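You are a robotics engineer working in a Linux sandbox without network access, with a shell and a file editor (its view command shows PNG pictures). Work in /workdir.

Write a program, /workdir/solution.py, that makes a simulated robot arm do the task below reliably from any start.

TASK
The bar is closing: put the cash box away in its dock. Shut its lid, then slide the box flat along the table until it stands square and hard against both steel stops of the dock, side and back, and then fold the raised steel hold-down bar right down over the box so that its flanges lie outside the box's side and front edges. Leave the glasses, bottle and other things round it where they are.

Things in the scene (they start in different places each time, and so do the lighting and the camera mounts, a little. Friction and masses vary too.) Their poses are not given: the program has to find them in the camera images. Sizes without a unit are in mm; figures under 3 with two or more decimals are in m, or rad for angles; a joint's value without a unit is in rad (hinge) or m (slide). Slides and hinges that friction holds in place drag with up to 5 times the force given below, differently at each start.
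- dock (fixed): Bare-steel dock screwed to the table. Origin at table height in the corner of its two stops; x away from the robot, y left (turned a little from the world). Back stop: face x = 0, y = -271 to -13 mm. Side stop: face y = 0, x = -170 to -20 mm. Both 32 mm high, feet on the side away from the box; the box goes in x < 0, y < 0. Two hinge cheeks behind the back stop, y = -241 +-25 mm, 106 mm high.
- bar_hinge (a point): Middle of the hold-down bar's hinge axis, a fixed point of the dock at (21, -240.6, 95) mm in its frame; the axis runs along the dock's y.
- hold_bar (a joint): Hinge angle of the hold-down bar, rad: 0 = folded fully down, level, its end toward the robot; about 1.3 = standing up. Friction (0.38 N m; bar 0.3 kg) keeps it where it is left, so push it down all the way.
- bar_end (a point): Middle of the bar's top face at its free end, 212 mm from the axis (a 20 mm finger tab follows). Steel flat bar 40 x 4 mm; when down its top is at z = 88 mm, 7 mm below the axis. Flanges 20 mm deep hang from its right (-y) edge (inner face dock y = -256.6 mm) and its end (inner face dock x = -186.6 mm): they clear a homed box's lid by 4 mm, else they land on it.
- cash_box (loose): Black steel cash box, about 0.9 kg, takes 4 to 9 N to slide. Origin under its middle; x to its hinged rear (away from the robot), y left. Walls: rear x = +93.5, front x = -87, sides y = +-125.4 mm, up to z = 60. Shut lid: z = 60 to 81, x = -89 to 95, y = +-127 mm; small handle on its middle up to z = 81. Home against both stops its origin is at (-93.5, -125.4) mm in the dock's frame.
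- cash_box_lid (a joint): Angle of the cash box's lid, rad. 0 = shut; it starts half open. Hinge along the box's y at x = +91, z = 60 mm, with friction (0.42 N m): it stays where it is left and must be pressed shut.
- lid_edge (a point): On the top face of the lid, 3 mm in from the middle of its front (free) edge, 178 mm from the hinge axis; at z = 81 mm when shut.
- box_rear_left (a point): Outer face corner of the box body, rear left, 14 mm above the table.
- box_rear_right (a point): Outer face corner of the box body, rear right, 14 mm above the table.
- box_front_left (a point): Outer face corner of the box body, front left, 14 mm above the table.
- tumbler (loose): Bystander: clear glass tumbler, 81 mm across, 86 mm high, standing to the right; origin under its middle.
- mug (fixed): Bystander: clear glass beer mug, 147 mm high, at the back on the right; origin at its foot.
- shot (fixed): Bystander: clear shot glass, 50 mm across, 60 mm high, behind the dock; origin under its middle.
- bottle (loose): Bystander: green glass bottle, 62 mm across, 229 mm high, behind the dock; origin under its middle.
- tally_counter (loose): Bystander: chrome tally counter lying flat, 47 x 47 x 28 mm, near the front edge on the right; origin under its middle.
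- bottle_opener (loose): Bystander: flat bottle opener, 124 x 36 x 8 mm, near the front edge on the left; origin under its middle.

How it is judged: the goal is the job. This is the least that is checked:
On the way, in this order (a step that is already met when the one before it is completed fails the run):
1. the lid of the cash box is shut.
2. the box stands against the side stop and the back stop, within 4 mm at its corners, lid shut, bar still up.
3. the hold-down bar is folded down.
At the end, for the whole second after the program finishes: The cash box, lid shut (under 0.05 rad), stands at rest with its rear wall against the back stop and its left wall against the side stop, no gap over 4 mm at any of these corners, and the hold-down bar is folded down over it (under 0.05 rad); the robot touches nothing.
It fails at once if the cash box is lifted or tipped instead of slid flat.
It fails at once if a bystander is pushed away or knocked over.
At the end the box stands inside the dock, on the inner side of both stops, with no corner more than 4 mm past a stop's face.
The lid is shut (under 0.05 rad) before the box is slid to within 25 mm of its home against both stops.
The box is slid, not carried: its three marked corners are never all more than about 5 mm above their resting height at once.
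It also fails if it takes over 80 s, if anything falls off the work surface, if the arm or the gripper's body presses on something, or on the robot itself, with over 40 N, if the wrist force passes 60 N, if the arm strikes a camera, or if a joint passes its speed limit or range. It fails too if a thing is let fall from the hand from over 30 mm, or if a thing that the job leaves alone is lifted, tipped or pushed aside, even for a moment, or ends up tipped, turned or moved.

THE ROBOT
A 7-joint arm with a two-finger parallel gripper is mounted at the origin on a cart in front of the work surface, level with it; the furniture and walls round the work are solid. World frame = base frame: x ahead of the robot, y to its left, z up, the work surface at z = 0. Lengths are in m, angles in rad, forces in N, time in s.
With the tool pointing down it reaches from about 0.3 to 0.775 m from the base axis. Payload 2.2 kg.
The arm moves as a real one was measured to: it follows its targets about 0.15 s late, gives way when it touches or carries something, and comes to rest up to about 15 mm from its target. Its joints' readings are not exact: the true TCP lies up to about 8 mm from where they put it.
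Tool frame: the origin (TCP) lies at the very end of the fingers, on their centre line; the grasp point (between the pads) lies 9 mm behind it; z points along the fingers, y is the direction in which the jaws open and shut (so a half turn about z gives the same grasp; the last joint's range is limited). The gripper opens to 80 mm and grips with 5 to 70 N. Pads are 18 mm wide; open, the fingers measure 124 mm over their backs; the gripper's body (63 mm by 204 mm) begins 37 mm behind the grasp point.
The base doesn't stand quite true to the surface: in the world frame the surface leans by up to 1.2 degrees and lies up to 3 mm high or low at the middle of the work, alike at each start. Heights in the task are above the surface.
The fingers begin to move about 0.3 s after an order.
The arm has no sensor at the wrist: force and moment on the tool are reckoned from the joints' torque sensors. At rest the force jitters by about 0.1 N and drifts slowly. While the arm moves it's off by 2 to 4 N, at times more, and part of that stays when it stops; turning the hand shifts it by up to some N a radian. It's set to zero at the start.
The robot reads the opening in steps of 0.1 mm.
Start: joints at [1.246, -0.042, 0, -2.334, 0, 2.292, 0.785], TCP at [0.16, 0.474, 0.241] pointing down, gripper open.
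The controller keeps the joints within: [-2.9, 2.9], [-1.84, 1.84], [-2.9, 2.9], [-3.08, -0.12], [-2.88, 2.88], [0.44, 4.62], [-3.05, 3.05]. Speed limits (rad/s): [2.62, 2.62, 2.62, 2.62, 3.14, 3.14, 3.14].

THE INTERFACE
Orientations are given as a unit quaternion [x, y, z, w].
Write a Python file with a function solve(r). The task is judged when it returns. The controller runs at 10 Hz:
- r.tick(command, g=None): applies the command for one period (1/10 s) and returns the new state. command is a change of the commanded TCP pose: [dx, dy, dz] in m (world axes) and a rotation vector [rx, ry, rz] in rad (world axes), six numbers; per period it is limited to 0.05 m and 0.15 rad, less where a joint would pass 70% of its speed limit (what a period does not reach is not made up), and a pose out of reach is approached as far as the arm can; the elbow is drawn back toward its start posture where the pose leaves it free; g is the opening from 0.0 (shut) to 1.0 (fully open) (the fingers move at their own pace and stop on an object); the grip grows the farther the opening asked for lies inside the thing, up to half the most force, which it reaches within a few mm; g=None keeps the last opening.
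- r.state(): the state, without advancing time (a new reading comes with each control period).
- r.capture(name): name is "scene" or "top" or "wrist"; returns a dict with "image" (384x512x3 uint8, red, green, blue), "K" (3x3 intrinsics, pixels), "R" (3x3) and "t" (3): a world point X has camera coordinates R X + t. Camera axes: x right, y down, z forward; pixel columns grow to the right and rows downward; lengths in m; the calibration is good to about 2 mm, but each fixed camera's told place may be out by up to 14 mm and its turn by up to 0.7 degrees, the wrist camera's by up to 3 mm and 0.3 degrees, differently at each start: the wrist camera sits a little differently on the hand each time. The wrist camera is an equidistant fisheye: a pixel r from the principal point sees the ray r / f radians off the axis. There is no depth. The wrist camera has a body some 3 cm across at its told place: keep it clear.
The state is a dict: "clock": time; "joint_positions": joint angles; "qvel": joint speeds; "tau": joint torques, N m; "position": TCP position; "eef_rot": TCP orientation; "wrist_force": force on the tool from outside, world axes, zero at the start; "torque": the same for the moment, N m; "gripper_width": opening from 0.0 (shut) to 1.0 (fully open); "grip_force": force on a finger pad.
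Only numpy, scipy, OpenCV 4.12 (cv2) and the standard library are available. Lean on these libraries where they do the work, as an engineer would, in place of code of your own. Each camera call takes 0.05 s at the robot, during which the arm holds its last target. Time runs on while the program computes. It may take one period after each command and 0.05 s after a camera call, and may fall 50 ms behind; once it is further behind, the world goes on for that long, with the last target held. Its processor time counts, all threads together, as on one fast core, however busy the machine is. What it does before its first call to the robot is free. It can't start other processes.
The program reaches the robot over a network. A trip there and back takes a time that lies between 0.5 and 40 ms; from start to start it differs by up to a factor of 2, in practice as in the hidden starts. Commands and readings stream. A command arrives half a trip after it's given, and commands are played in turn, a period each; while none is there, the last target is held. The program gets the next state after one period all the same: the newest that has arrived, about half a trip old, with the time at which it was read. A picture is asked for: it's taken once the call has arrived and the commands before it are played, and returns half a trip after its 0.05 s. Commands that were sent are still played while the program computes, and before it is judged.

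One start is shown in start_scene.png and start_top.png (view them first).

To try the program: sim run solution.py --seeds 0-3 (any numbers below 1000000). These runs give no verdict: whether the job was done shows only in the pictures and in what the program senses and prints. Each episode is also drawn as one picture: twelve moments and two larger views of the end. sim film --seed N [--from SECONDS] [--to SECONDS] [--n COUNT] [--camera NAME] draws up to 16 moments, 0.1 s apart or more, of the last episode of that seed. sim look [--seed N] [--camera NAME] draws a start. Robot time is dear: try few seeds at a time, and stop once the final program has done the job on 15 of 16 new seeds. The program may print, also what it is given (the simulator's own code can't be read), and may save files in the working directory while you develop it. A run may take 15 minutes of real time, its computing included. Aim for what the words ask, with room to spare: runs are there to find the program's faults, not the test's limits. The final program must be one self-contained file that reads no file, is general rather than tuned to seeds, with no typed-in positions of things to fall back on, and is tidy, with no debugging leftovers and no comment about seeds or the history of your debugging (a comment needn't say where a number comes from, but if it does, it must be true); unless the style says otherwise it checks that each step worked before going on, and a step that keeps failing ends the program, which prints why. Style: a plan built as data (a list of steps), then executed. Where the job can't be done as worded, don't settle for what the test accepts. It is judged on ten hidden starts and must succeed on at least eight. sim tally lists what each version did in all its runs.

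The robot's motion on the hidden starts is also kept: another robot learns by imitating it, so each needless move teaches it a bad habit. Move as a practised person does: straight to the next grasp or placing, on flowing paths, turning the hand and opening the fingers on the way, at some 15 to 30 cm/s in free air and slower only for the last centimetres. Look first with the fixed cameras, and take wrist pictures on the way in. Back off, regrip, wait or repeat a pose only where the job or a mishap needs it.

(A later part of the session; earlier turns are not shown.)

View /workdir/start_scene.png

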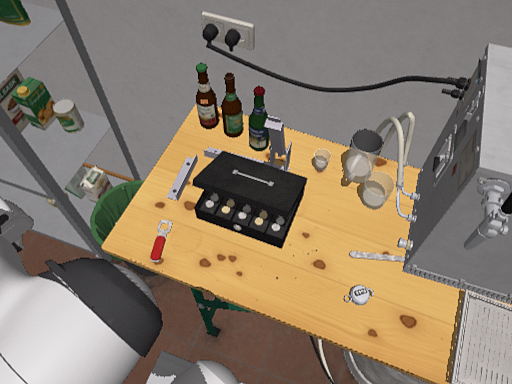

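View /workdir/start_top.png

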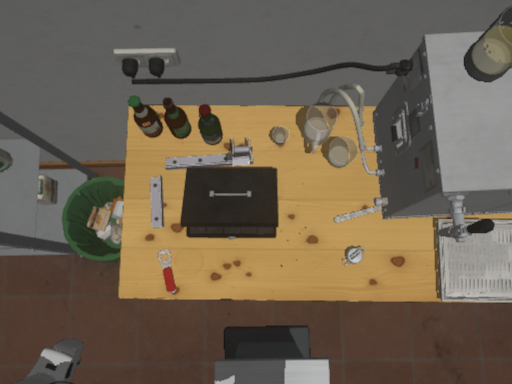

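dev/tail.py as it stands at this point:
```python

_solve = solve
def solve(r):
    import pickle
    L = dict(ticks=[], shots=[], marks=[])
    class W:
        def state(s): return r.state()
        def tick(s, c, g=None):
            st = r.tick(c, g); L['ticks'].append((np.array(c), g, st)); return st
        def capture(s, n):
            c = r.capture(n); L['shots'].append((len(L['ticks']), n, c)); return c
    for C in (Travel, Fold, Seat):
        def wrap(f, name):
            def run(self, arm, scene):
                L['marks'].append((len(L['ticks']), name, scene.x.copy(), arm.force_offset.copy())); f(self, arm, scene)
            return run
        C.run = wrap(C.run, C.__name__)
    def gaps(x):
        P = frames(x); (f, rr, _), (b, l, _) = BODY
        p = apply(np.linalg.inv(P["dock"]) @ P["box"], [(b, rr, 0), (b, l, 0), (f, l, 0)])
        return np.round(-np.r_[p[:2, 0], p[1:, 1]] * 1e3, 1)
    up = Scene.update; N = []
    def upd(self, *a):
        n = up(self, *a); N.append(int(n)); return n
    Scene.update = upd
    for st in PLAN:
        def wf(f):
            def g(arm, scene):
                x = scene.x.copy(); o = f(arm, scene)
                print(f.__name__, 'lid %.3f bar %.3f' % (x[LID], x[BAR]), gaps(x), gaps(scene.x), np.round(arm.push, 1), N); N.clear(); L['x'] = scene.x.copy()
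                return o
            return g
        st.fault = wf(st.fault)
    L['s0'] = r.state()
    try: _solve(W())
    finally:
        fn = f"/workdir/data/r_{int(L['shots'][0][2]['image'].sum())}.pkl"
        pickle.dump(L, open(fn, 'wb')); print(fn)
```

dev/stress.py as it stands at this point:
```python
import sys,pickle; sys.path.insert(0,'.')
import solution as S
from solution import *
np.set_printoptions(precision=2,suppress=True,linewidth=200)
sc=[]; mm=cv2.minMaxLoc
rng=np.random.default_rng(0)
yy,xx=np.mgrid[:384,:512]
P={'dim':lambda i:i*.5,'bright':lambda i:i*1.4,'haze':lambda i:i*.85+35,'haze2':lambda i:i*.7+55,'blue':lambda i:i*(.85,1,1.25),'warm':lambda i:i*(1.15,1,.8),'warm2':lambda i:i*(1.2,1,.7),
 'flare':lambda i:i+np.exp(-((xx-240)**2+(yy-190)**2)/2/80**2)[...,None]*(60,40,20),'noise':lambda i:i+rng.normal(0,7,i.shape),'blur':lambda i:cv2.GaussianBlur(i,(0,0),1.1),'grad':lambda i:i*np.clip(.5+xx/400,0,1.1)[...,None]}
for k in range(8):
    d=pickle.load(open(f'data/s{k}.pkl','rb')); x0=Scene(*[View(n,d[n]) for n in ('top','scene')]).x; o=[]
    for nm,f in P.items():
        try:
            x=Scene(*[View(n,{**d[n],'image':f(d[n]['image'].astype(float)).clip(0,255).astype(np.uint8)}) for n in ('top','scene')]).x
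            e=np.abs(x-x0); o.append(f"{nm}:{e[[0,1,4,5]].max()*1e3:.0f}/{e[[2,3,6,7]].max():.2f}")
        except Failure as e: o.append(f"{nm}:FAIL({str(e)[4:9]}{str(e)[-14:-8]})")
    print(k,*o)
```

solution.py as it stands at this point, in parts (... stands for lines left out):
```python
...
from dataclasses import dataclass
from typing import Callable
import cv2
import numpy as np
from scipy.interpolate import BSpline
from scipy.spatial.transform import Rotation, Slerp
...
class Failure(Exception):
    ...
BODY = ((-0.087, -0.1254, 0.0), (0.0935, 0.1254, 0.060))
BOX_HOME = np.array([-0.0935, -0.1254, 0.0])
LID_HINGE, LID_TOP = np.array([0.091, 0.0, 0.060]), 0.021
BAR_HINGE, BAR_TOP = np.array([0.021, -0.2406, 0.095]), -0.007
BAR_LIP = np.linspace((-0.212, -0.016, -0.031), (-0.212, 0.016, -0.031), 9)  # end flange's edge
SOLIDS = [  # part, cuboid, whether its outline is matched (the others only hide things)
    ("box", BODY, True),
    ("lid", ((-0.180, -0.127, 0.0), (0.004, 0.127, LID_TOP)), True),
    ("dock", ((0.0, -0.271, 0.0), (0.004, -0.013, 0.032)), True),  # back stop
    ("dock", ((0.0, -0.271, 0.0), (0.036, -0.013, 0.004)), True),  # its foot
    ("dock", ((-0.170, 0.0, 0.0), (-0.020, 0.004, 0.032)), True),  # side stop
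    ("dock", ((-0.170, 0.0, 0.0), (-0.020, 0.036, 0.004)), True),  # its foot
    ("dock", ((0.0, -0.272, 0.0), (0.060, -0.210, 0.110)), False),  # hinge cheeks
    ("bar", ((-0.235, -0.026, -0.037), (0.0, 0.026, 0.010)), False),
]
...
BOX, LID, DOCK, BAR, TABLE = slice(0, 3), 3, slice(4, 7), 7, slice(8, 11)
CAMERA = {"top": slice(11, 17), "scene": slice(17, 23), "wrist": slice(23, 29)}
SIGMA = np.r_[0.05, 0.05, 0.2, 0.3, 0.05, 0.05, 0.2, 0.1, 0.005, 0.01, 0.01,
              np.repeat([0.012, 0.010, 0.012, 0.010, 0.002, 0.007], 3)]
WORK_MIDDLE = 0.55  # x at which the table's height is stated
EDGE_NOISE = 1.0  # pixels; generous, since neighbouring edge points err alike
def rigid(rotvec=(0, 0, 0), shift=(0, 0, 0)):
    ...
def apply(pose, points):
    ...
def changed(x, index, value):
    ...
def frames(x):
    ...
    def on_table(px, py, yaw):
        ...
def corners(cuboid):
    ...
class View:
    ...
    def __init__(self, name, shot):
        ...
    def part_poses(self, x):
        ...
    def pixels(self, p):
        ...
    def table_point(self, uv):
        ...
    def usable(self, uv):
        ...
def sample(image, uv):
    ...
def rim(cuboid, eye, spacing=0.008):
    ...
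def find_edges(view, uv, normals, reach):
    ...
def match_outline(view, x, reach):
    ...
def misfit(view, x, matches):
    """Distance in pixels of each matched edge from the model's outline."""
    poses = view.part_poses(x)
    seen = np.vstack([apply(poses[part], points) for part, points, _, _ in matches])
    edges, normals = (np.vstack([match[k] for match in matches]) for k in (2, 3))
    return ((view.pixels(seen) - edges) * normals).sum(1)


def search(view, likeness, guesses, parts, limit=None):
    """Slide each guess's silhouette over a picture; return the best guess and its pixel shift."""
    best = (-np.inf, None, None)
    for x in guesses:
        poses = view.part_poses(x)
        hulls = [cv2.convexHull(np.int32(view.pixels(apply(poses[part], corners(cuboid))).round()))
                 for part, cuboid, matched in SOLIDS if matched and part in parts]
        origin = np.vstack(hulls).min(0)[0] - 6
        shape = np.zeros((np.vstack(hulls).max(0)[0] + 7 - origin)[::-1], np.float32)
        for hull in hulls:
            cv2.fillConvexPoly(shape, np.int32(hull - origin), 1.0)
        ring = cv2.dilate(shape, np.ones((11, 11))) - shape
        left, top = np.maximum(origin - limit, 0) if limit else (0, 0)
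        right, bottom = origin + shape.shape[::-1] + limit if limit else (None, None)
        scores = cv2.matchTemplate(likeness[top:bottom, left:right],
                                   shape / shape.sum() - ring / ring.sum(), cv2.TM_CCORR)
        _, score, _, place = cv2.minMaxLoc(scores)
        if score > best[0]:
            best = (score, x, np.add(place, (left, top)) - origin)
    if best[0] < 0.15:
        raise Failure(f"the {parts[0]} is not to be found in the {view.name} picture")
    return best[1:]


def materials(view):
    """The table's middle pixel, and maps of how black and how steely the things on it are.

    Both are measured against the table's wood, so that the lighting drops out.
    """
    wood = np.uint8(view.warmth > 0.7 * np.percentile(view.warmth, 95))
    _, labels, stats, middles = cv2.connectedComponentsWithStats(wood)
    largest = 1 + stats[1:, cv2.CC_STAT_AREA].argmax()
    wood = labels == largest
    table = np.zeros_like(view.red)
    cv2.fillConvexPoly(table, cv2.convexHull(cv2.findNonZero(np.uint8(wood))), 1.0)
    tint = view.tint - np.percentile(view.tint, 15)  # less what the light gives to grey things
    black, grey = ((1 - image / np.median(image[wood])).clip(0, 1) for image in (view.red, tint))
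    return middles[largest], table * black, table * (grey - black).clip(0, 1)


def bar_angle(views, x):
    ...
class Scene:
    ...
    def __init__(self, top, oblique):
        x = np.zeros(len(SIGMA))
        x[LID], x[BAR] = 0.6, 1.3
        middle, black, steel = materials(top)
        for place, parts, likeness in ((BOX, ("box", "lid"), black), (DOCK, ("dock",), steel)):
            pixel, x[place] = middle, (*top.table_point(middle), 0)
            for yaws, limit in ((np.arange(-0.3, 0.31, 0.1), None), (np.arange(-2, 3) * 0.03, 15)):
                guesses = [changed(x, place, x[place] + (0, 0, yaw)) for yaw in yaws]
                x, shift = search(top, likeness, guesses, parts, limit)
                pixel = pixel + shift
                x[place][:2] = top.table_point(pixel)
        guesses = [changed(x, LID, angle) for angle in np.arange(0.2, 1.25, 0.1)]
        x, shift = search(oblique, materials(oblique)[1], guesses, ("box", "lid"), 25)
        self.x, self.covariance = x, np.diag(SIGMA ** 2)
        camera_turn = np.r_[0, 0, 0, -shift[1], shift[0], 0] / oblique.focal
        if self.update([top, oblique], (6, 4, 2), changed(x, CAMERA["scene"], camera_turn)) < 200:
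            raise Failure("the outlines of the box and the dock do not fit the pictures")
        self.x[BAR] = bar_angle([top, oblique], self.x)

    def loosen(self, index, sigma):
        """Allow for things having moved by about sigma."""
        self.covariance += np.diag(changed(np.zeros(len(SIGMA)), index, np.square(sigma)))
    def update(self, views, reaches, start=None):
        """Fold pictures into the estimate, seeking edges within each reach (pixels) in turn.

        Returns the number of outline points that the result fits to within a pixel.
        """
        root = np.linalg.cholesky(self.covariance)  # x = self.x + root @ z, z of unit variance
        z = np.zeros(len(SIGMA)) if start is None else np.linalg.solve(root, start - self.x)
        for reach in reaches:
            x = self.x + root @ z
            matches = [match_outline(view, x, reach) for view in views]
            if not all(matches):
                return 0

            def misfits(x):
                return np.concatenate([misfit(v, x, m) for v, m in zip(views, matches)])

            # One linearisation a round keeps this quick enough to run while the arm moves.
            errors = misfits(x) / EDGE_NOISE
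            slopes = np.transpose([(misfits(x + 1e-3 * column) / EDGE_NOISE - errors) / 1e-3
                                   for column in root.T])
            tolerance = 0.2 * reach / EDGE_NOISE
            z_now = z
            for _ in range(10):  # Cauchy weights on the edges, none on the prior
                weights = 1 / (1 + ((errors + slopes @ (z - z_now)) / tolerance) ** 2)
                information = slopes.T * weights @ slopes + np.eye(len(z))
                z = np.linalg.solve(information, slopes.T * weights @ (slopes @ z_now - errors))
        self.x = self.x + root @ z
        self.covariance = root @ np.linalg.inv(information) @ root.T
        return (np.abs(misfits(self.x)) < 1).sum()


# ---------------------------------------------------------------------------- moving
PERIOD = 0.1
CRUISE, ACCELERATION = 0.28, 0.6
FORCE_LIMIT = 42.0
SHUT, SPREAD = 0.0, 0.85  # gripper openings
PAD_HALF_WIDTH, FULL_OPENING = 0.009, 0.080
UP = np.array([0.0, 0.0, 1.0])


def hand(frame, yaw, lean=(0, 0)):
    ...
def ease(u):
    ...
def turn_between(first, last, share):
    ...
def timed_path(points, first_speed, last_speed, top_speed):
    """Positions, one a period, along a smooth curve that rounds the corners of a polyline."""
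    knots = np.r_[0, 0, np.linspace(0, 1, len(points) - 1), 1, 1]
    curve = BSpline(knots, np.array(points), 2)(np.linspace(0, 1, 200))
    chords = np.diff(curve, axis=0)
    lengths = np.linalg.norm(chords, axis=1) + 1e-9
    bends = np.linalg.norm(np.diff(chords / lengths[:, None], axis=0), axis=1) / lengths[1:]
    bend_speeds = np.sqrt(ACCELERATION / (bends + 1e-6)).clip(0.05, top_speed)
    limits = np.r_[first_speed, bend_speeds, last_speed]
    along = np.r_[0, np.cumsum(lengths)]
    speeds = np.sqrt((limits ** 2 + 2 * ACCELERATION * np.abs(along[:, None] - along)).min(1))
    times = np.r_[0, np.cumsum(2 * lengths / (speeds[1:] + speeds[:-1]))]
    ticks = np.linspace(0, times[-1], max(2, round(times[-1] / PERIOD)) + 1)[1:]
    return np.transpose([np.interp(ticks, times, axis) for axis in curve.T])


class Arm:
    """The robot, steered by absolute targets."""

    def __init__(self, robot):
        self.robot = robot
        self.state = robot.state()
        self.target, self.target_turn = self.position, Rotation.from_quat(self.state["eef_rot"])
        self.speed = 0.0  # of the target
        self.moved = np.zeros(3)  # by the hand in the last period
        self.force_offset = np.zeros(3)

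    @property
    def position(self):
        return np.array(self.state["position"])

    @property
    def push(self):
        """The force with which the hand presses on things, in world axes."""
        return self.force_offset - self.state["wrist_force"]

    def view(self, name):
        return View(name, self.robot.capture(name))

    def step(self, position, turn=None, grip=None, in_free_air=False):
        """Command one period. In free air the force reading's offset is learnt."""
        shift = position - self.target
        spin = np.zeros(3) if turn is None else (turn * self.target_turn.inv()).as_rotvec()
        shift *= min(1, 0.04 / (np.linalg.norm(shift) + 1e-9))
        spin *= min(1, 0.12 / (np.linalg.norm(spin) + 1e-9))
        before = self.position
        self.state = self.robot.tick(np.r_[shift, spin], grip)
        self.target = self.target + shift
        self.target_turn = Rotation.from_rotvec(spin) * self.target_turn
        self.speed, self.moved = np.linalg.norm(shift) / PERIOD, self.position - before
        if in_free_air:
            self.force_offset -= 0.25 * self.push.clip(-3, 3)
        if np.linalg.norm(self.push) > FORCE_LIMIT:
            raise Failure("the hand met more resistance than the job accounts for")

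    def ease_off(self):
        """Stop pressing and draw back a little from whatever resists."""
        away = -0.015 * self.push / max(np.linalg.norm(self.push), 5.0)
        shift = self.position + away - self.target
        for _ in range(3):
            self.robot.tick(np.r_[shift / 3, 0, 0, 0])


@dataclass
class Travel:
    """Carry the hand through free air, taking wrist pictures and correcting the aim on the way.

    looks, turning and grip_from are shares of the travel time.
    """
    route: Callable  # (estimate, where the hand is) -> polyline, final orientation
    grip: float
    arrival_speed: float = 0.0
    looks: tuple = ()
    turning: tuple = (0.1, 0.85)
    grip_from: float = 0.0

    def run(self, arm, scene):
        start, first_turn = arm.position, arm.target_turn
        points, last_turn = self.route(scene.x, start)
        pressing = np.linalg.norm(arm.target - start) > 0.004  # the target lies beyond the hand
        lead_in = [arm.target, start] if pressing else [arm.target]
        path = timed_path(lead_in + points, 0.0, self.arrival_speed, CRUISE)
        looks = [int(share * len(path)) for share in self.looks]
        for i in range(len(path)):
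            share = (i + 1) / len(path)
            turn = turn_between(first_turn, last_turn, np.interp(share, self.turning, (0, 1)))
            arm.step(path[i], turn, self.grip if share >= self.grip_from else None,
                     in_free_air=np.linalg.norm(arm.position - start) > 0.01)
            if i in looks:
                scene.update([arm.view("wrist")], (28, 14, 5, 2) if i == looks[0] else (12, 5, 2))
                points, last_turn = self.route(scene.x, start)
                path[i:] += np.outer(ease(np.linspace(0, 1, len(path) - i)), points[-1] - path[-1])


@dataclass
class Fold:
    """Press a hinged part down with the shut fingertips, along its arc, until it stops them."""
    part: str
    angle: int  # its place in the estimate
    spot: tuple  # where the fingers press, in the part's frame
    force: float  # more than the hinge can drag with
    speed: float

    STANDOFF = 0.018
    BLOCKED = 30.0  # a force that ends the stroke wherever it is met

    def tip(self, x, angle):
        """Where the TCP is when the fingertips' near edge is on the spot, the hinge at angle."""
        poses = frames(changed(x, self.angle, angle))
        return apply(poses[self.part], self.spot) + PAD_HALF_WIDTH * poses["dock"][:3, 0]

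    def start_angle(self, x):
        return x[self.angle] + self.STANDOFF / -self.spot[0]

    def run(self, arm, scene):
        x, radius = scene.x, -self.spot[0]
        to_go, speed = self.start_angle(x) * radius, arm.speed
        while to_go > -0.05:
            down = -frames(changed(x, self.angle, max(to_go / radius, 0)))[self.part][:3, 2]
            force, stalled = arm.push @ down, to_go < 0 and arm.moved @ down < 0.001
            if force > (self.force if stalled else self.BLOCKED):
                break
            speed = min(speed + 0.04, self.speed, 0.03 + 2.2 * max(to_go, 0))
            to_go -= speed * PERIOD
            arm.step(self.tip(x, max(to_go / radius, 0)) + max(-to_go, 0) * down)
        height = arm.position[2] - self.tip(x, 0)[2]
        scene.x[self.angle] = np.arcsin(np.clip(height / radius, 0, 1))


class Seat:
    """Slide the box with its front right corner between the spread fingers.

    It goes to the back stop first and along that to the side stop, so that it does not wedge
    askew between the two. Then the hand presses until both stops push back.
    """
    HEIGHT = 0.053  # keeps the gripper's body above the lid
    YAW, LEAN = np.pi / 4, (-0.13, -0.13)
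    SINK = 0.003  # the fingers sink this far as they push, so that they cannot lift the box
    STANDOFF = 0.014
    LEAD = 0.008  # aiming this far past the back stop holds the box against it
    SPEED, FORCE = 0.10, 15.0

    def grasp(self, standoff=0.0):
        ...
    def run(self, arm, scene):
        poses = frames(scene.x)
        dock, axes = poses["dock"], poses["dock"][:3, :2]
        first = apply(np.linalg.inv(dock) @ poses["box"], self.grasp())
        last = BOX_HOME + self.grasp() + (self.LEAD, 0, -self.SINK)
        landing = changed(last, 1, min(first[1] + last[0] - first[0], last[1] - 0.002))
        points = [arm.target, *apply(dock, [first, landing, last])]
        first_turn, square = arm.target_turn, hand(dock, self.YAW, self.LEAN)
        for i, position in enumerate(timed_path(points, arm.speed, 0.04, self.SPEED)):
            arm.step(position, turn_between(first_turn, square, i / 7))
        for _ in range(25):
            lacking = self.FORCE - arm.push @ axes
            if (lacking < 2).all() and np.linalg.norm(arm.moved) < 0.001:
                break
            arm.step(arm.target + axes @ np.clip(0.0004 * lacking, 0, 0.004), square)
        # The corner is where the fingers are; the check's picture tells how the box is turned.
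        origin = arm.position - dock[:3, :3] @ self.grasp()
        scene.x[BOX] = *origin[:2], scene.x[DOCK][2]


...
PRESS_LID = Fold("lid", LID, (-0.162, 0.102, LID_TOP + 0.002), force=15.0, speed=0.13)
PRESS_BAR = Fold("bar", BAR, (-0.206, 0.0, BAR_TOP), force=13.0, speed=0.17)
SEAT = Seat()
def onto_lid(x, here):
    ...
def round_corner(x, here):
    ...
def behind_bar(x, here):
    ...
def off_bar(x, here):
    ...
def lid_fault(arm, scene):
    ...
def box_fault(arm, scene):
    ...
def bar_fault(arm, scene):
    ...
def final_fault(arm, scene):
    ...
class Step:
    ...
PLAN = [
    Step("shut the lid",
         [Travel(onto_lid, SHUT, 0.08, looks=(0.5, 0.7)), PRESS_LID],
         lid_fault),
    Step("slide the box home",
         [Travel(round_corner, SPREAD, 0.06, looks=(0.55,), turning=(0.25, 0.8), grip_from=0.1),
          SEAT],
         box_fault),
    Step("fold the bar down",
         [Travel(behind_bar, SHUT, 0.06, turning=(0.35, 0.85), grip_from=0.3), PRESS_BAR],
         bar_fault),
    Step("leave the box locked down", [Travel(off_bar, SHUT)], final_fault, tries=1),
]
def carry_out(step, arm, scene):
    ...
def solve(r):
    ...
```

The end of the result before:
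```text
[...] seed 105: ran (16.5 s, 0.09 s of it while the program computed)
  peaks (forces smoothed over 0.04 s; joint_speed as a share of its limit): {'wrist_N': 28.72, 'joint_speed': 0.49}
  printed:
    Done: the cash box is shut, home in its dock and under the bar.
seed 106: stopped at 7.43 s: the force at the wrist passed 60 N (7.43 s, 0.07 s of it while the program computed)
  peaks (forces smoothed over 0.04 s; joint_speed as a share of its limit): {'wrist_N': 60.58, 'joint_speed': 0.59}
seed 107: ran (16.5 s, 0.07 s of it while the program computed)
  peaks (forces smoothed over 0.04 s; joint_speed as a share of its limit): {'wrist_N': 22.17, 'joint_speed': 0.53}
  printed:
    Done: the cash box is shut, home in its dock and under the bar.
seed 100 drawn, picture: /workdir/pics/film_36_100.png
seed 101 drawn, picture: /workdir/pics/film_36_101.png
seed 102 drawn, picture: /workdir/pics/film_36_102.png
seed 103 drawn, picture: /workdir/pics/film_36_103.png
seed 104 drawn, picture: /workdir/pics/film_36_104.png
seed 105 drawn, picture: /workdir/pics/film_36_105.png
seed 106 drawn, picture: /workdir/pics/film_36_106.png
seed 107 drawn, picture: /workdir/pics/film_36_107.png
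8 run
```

```bash
cd /workdir; sim film --seed 106 --from 4.4 --to 7.4 --n 16 --camera wrist;  sim film --seed 101 --from 5.5 --to 10 --n 16 --camera top
```

View /workdir/pics/film_36_106.png

```text
picture: /workdir/pics/part_2_106.png
picture: /workdir/pics/part_3_101.png
```

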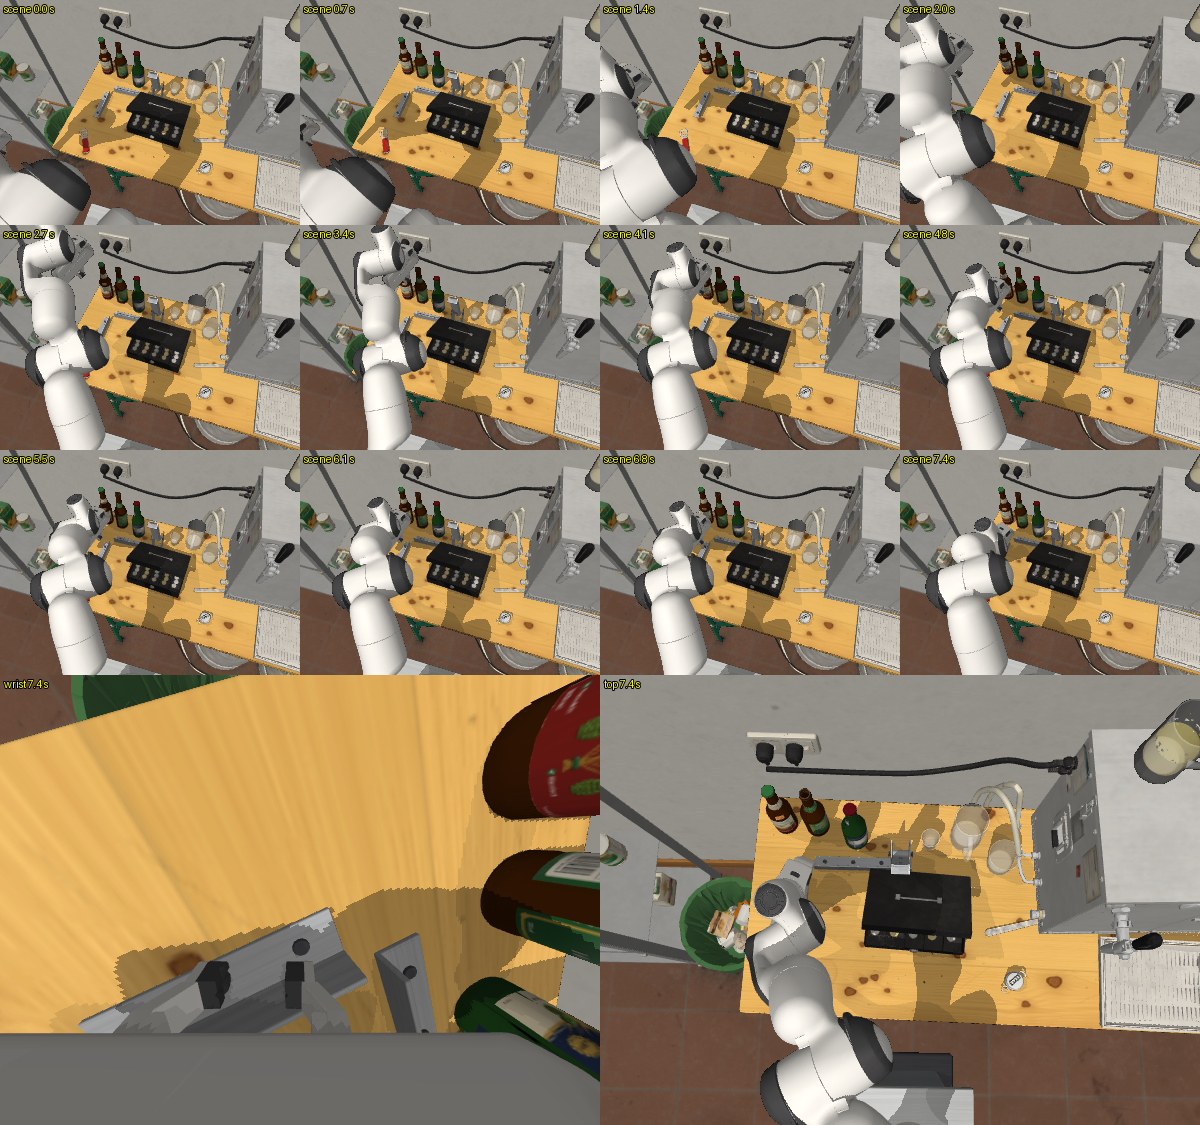

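```bash
cd /workdir; (cat solution.py; echo 'del PLAN[1:]; del PLAN[0].moves[1:]; PLAN[0].tries=1'; cat dev/tail.py) > dev/short.py; sim run dev/short.py --seeds 106; mv data/r_*.pkl data/tmp/ 2>/dev/null; f=$(ls -t data/r_*.pkl | head -1); mv $f data/bad106.pkl; python3 - <<'E'
import sys,pickle; sys.path.insert(0,'.')
from solution import *
np.set_printoptions(precision=3,suppress=True,linewidth=200)
L=pickle.load(open('data/bad106.pkl','rb')); V=[View(n,c) for i,n,c in L['shots']]
S=Scene(V[0],V[1]); print(S.x); X=[S.x.copy()]*2
print(S.update([V[2]],(28,14,5,2)),S.x); X.append(S.x.copy()); print(S.update([V[3]],(12,5,2)),S.x); X.append(S.x.copy())
ims=[]
for v,x in zip(V,X):
    im=cv2.resize(v.rgb.astype(np.uint8)[:,:,::-1],None,fx=2,fy=2); P=v.part_poses(x)
    for p,c,m in SOLIDS:
        if m:
            for a in v.pixels(apply(P[p],rim(c,-P[p][:3,:3].T@P[p][:3,3])[0])): cv2.circle(im,tuple(np.round(a*2).astype(int)),1,(255,0,255),-1)
    ims.append(im)
cv2.imwrite('/tmp/o.png',np.vstack([np.hstack(ims[:2]),np.hstack(ims[2:4])]))
E
```

View /tmp/o.png

View /workdir/pics/part_3_101.png

```text
seed 106: ran (5.05 s, 0.11 s of it while the program computed)
  peaks (forces smoothed over 0.04 s; joint_speed as a share of its limit): {'wrist_N': 6.92, 'joint_speed': 0.56}
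  printed:
    lid_fault lid 0.918 bar 1.255 [-167.3 -241.8  -63.2 -116.9] [-167.3 -241.8  -63.2 -116.9] [-0.4  1.8  0.6] [233, 111, 91]
    Try 1 to shut the lid: the lid stopped 0.92 rad open.
    Stopped: could not shut the lid: the lid stopped 0.92 rad open.
    /workdir/data/r_58746572.pkl
seed 106 drawn, picture: /workdir/pics/film_37_106.png
1 run
[ 0.813  0.24  -0.303  0.92   0.699  0.269 -0.008  1.255 -0.001 -0.002 -0.001  0.001  0.001  0.004 -0.001  0.003  0.003 -0.002 -0.001  0.002  0.002 -0.002 -0.004  0.     0.     0.     0.     0.
  0.   ]
111 [ 0.821  0.245 -0.303  0.921  0.706  0.274 -0.004  1.255  0.001 -0.005 -0.006  0.003  0.004  0.004 -0.004  0.004  0.007 -0.001  0.002  0.001 -0.002 -0.001 -0.     0.    -0.    -0.    -0.002  0.006
 -0.002]
91 [ 0.82   0.242 -0.316  0.918  0.705  0.272 -0.014  1.255  0.002 -0.008 -0.008  0.003  0.004  0.004 -0.003  0.004 -0.     0.     0.001  0.001 -0.001 -0.002 -0.006  0.    -0.    -0.    -0.003  0.008
 -0.012]
```

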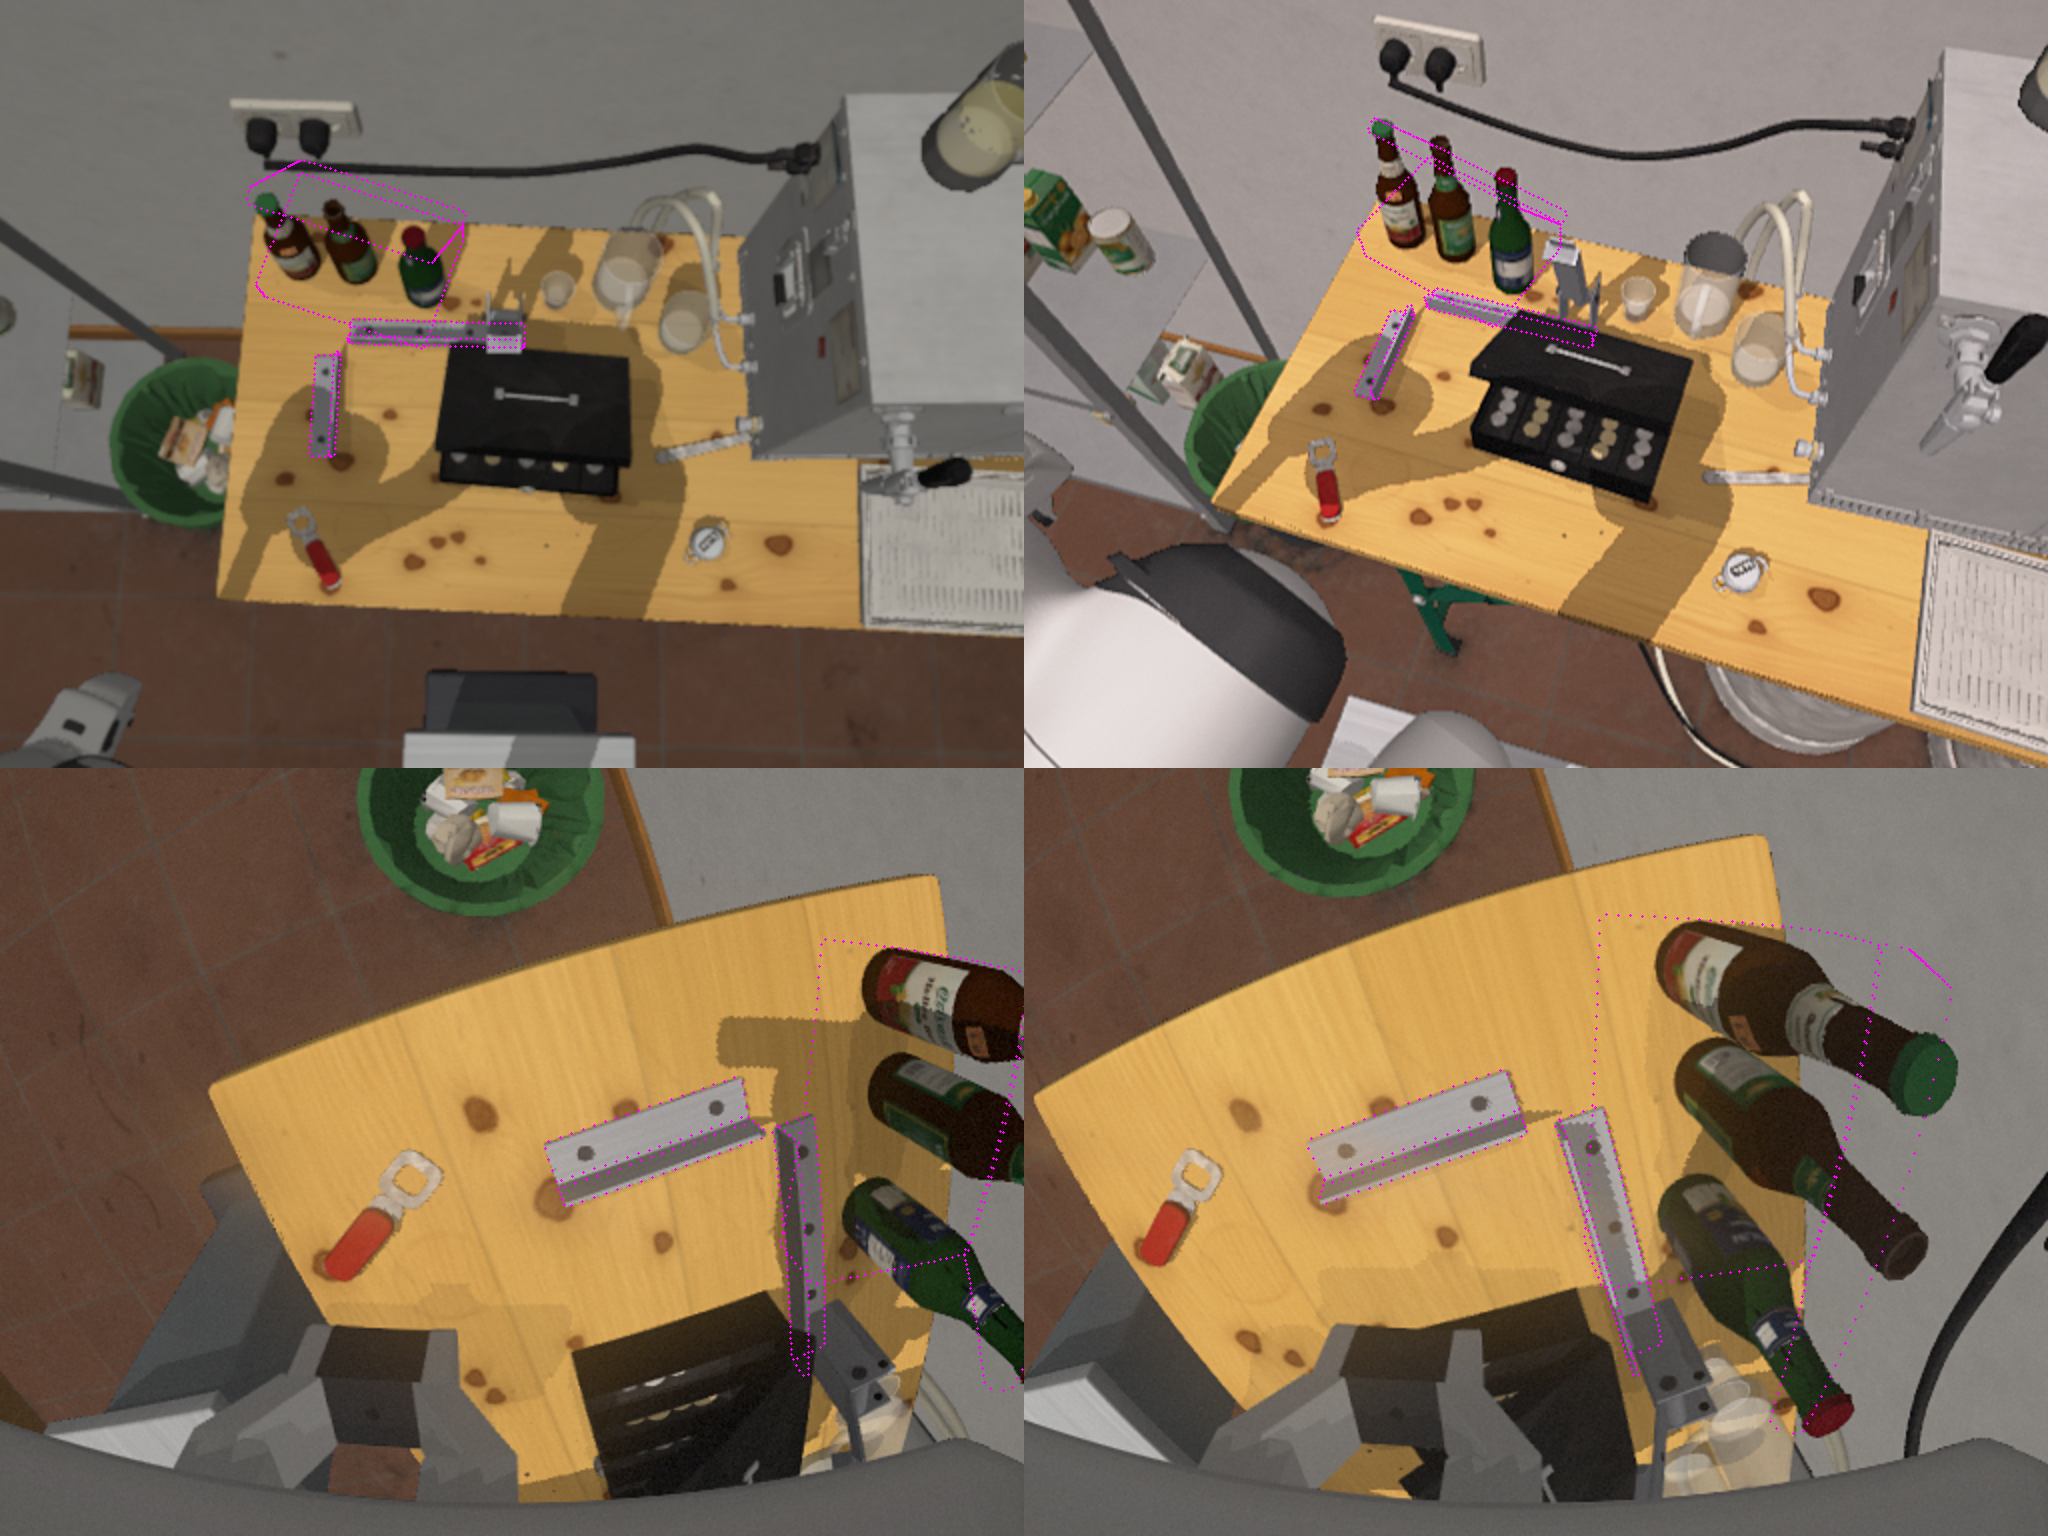

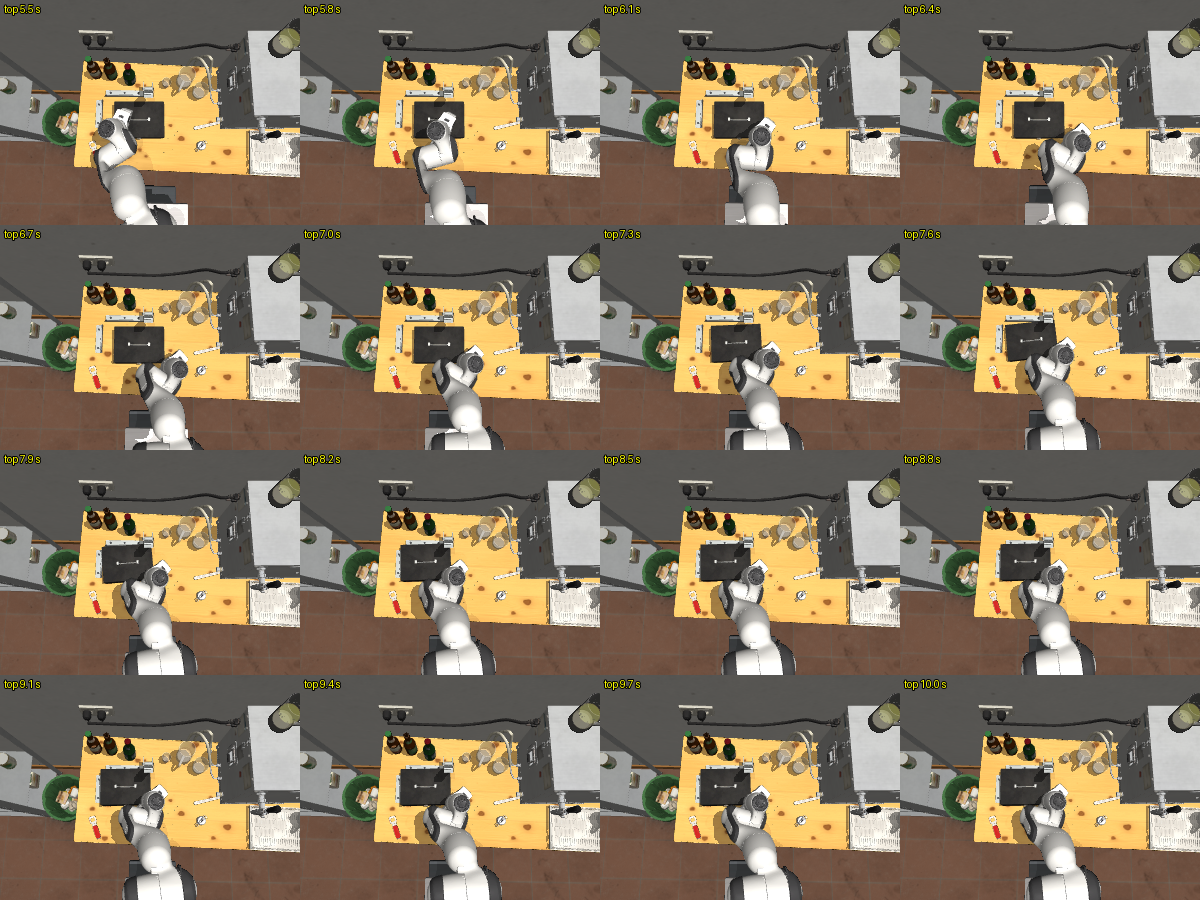

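```bash
cd /workdir; python3 - <<'E'
s=open('solution.py').read()
def rep(a,b):
    global s
    assert s.count(a)==1,a
    s=s.replace(a,b)
a=s.index("    wood = np.uint8(view.warmth"); b=s.index("    tint = view.tint - ")
s=s[:a]+'''    yellow = view.rgb[..., :2].min(-1) - view.rgb[..., 2]
    yellow -= np.percentile(yellow, 15)
    wood = np.uint8(yellow > 0.4 * np.percentile(yellow, 95))  # low enough to take in shade
    wood = cv2.morphologyEx(wood, cv2.MORPH_OPEN, np.ones((7, 7)))
    _, labels, stats, _ = cv2.connectedComponentsWithStats(wood)
    areas = stats[:, cv2.CC_STAT_AREA]
    wood = (wood > 0) & (areas > 0.05 * areas[1:].max())[labels]  # things may cut it in pieces
    wood_pixels = cv2.findNonZero(np.uint8(wood))
    table = cv2.fillConvexPoly(np.zeros_like(view.red), cv2.convexHull(wood_pixels), 1.0)
'''+s[b:]
rep("return middles[largest], table","return wood_pixels.mean(0)[0], table")
rep('''        if self.update([top, oblique], (6, 4, 2), changed(x, CAMERA["scene"], camera_turn)) < 200:
            raise Failure("the outlines of the box and the dock do not fit the pictures")
''','''        self.update([top, oblique], (6, 4, 2), changed(x, CAMERA["scene"], camera_turn))
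        for view in (top, oblique):
            if support(view, self.x, ("box", "lid")) < 50:
                raise Failure(f"the box's outline does not fit the {view.name} picture")
        if support(top, self.x, ("dock",)) < 50:
            raise Failure("the dock's outline does not fit the top picture")
''')
rep('''        """Fold pictures into the estimate, seeking edges within each reach (pixels) in turn.

        Returns the number of outline points that the result fits to within a pixel.
        """''','''        """Fold pictures into the estimate, seeking edges within each reach (pixels) in turn."""''')
rep("                return 0\n","                return\n")
rep("        return (np.abs(misfits(self.x)) < 1).sum()\n","")
rep('''def search(view''','''def support(view, x, parts):
    """How many points of the parts' outline have an edge within a pixel of them."""
    matches = [match for match in match_outline(view, x, 3) if match[0] in parts]
    return (np.abs(misfit(view, x, matches)) < 1).sum() if matches else 0


def search(view''')
rep("FORCE_LIMIT = 42.0","FORCE_LIMIT, FREE_AIR_FORCE_LIMIT = 42.0, 18.0")
rep("> FORCE_LIMIT:","> (FREE_AIR_FORCE_LIMIT if in_free_air else FORCE_LIMIT):")
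rep('''        scene.x[self.angle] = np.arcsin''','''        if height < -0.015:
            raise Failure(f"the fingers did not meet the {self.part} where it was seen")
        scene.x[self.angle] = np.arcsin''')
rep('''    It goes to the back stop first and along that to the side stop, so that it does not wedge
    askew between the two. Then the hand presses until both stops push back.''','''    It goes to the back stop and along that to the side stop. The hand presses it against the
    side stop and only then against both: the other way round, it can wedge askew between them.''')
rep('''    SPEED, FORCE = 0.10, 15.0
''','''    SLOPE = 1.7  # leftward per forward: a push that way runs through the box's middle
    SPEED, FORCE = 0.10, 15.0
''')
rep('''min(first[1] + last[0] - first[0], last[1] - 0.002))
''','''min(first[1] + self.SLOPE * (last - first)[0], last[1] - 0.002))
''')
a=s.index("        for _ in range(25):"); b=s.index("        # The corner is where")
s=s[:a]+'''        for wanted in ((-np.inf, self.FORCE), (self.FORCE, self.FORCE)):
            for _ in range(20):
                lacking = wanted - arm.push @ axes
                if (lacking < 2).all() and np.linalg.norm(arm.moved) < 0.001:
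                    break
                arm.step(arm.target + axes @ np.clip(0.0005 * lacking, 0, 0.005), square)
'''+s[b:]
open('solution.py','w').write(s)
t=open('dev/tail.py').read().replace("n = up(self, *a); N.append(int(n)); return n","up(self, *a); N.append([int(support(v,self.x,p)) for v in a[0] for p in (('box','lid'),('dock',))])")
open('dev/tail.py','w').write(t)
t=open('dev/stress.py').read()
t=t.replace("for k in range(8):\n    d=pickle.load(open(f'data/s{k}.pkl','rb'));","""import glob
def shade(i):
    m=np.zeros((384,512),np.float32)
    for _ in range(3): cv2.line(m,tuple(rng.integers(100,400,2).tolist()),tuple(rng.integers(50,350,2).tolist()),1,int(rng.integers(20,70)))
    return i*(1-.45*m)[...,None]
P.update(sh1=shade,sh2=shade,sh3=shade)
D=[(k,pickle.load(open(f'data/s{k}.pkl','rb'))) for k in range(8)]+[(f[5:-4],{n:c for i,n,c in pickle.load(open(f,'rb'))['shots'][:2]}) for f in sorted(glob.glob('data/run???.pkl')+glob.glob('data/run??.pkl')+glob.glob('data/bad*.pkl'))]
for k,d in D:
   """).replace("; o=[]","; o=[[int(support(View(n,d[n]),x0,p)) for n in ('top','scene') for p in (('box','lid'),('dock',))]]")
t=t.replace("""o.append(f"{nm}:{e[[0,1,4,5]].max()*1e3:.0f}/{e[[2,3,6,7]].max():.2f}")""","""o+=[f"{nm}:{e[[0,1,4,5]].max()*1e3:.0f}/{e[[2,3,6,7]].max():.2f}"]*int(e[[0,1,4,5]].max()>.005 or e[[2,3,6,7]].max()>.025)""").replace("print(k,*o)","print(k,(x0[:8]*1e3).round(),*o)")
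open('dev/stress.py','w').write(t)
E
awk 'length>100' solution.py; OMP_NUM_THREADS=1 python3 dev/stress.py
```

```text
0 [ 557.  103.  -40.  622.  701.  293.  -88. 1410.] [117, 123, 93, 80] flare:FAIL(box's scene) sh1:1/0.15 sh3:1/0.14
1 [ 581.   91.   54.  617.  695.  356.   74. 1245.] [122, 131, 115, 115]
2 [ 552.   92. -156.  538.  696.  305.  -67. 1360.] [120, 132, 107, 106]
3 [ 556.   34.  -53.  673.  689.  290.   16. 1255.] [127, 139, 115, 114]
4 [ 550.   64. -136.  718.  698.  315.  -71. 1345.] [121, 128, 109, 112] flare:FAIL(box's scene)
5 [ 559.   80. -127.  468.  707.  336.  -35. 1420.] [129, 153, 112, 118]
6 [ 570.   73.  -47.  660.  697.  304.  -13. 1260.] [105, 120, 110, 107] flare:FAIL(box'she top)
7 [ 553.  146.   21.  695.  697.  347.  -42. 1315.] [129, 145, 98, 81] flare:FAIL(box's scene)
bad106 [ 580.  -14.  -68.  554.  706.  272.   -5. 1240.] [121, 134, 118, 124]
run20 [ 558.    6.  100.  663.  690.  300.    5. 1320.] [129, 147, 133, 123]
run21 [ 565.  141. -145.  743.  706.  326.  -67. 1365.] [116, 119, 97, 83]
run22 [ 558.   93.   86.  471.  687.  288.   21. 1340.] [123, 149, 109, 99]
```

```bash
cd /workdir; cat > dev/bar.py <<'E'
src=open('dev/stress.py').read(); exec(src[:src.index('for k,d in D')])
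angles = np.arange(1.0, 1.6, 0.005); rows=[]
for k,d in D:
    V=[View(n,d[n]) for n in ('top','scene')]; x=Scene(*V).x
    Vf=[View(n,{**d[n],'image':P['flare'](d[n]['image'].astype(float)).clip(0,255).astype(np.uint8)}) for n in ('top','scene')]
    xb=changed(x,slice(0,4),(.813,.24,-.303,.92))
    print(k,[int(support(v,x,('box','lid'))) for v in Vf],[int(support(v,x,('dock',))) for v in Vf],'wrong',[int(support(v,xb,('box','lid'))) for v in V])
    im=np.full((150,1200,3),255,np.uint8)
    for j,v in enumerate(V):
        uv = np.array([v.pixels(apply(v.part_poses(changed(x, BAR, a))["bar"], BAR_LIP)) for a in angles])
        st=sample(v.rgb,uv); b=st[...,2].mean(1)
        im[:40,600*j:600*j+600]=cv2.resize(st.transpose(1,0,2)[:,:,::-1].astype(np.uint8),(600,40))
        c=np.zeros(len(angles)); c[4:-4]=b[8:]-b[:-8]
        cv2.polylines(im,[np.c_[np.arange(120)*5+600*j,120-c*.5].astype(np.int32)],False,(255,0,0))
        u=int((x[BAR]-1)*1000+600*j); cv2.line(im,(u,40),(u,150),(0,0,255))
    rows.append(im)
cv2.imwrite('/tmp/o.png',np.vstack(rows))
E
OMP_NUM_THREADS=1 python3 dev/bar.py
```

View /tmp/o.png

```text
0 [116, 29] [123, 80] wrong [5, 5]
Traceback (most recent call last):
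  File "/workdir/dev/bar.py", line 14, in <module>
    cv2.polylines(im,[np.c_[np.arange(120)*5+600*j,120-c*.5].astype(np.int32)],False,(255,0,0))
                      ~~~~~^^^^^^^^^^^^^^^^^^^^^^^^^^^^^^^^^
ValueError: all the input array dimensions except for the concatenation axis must match exactly, but along dimension 0, the array at index 0 has size 120 and the array at index 1 has size 121
```

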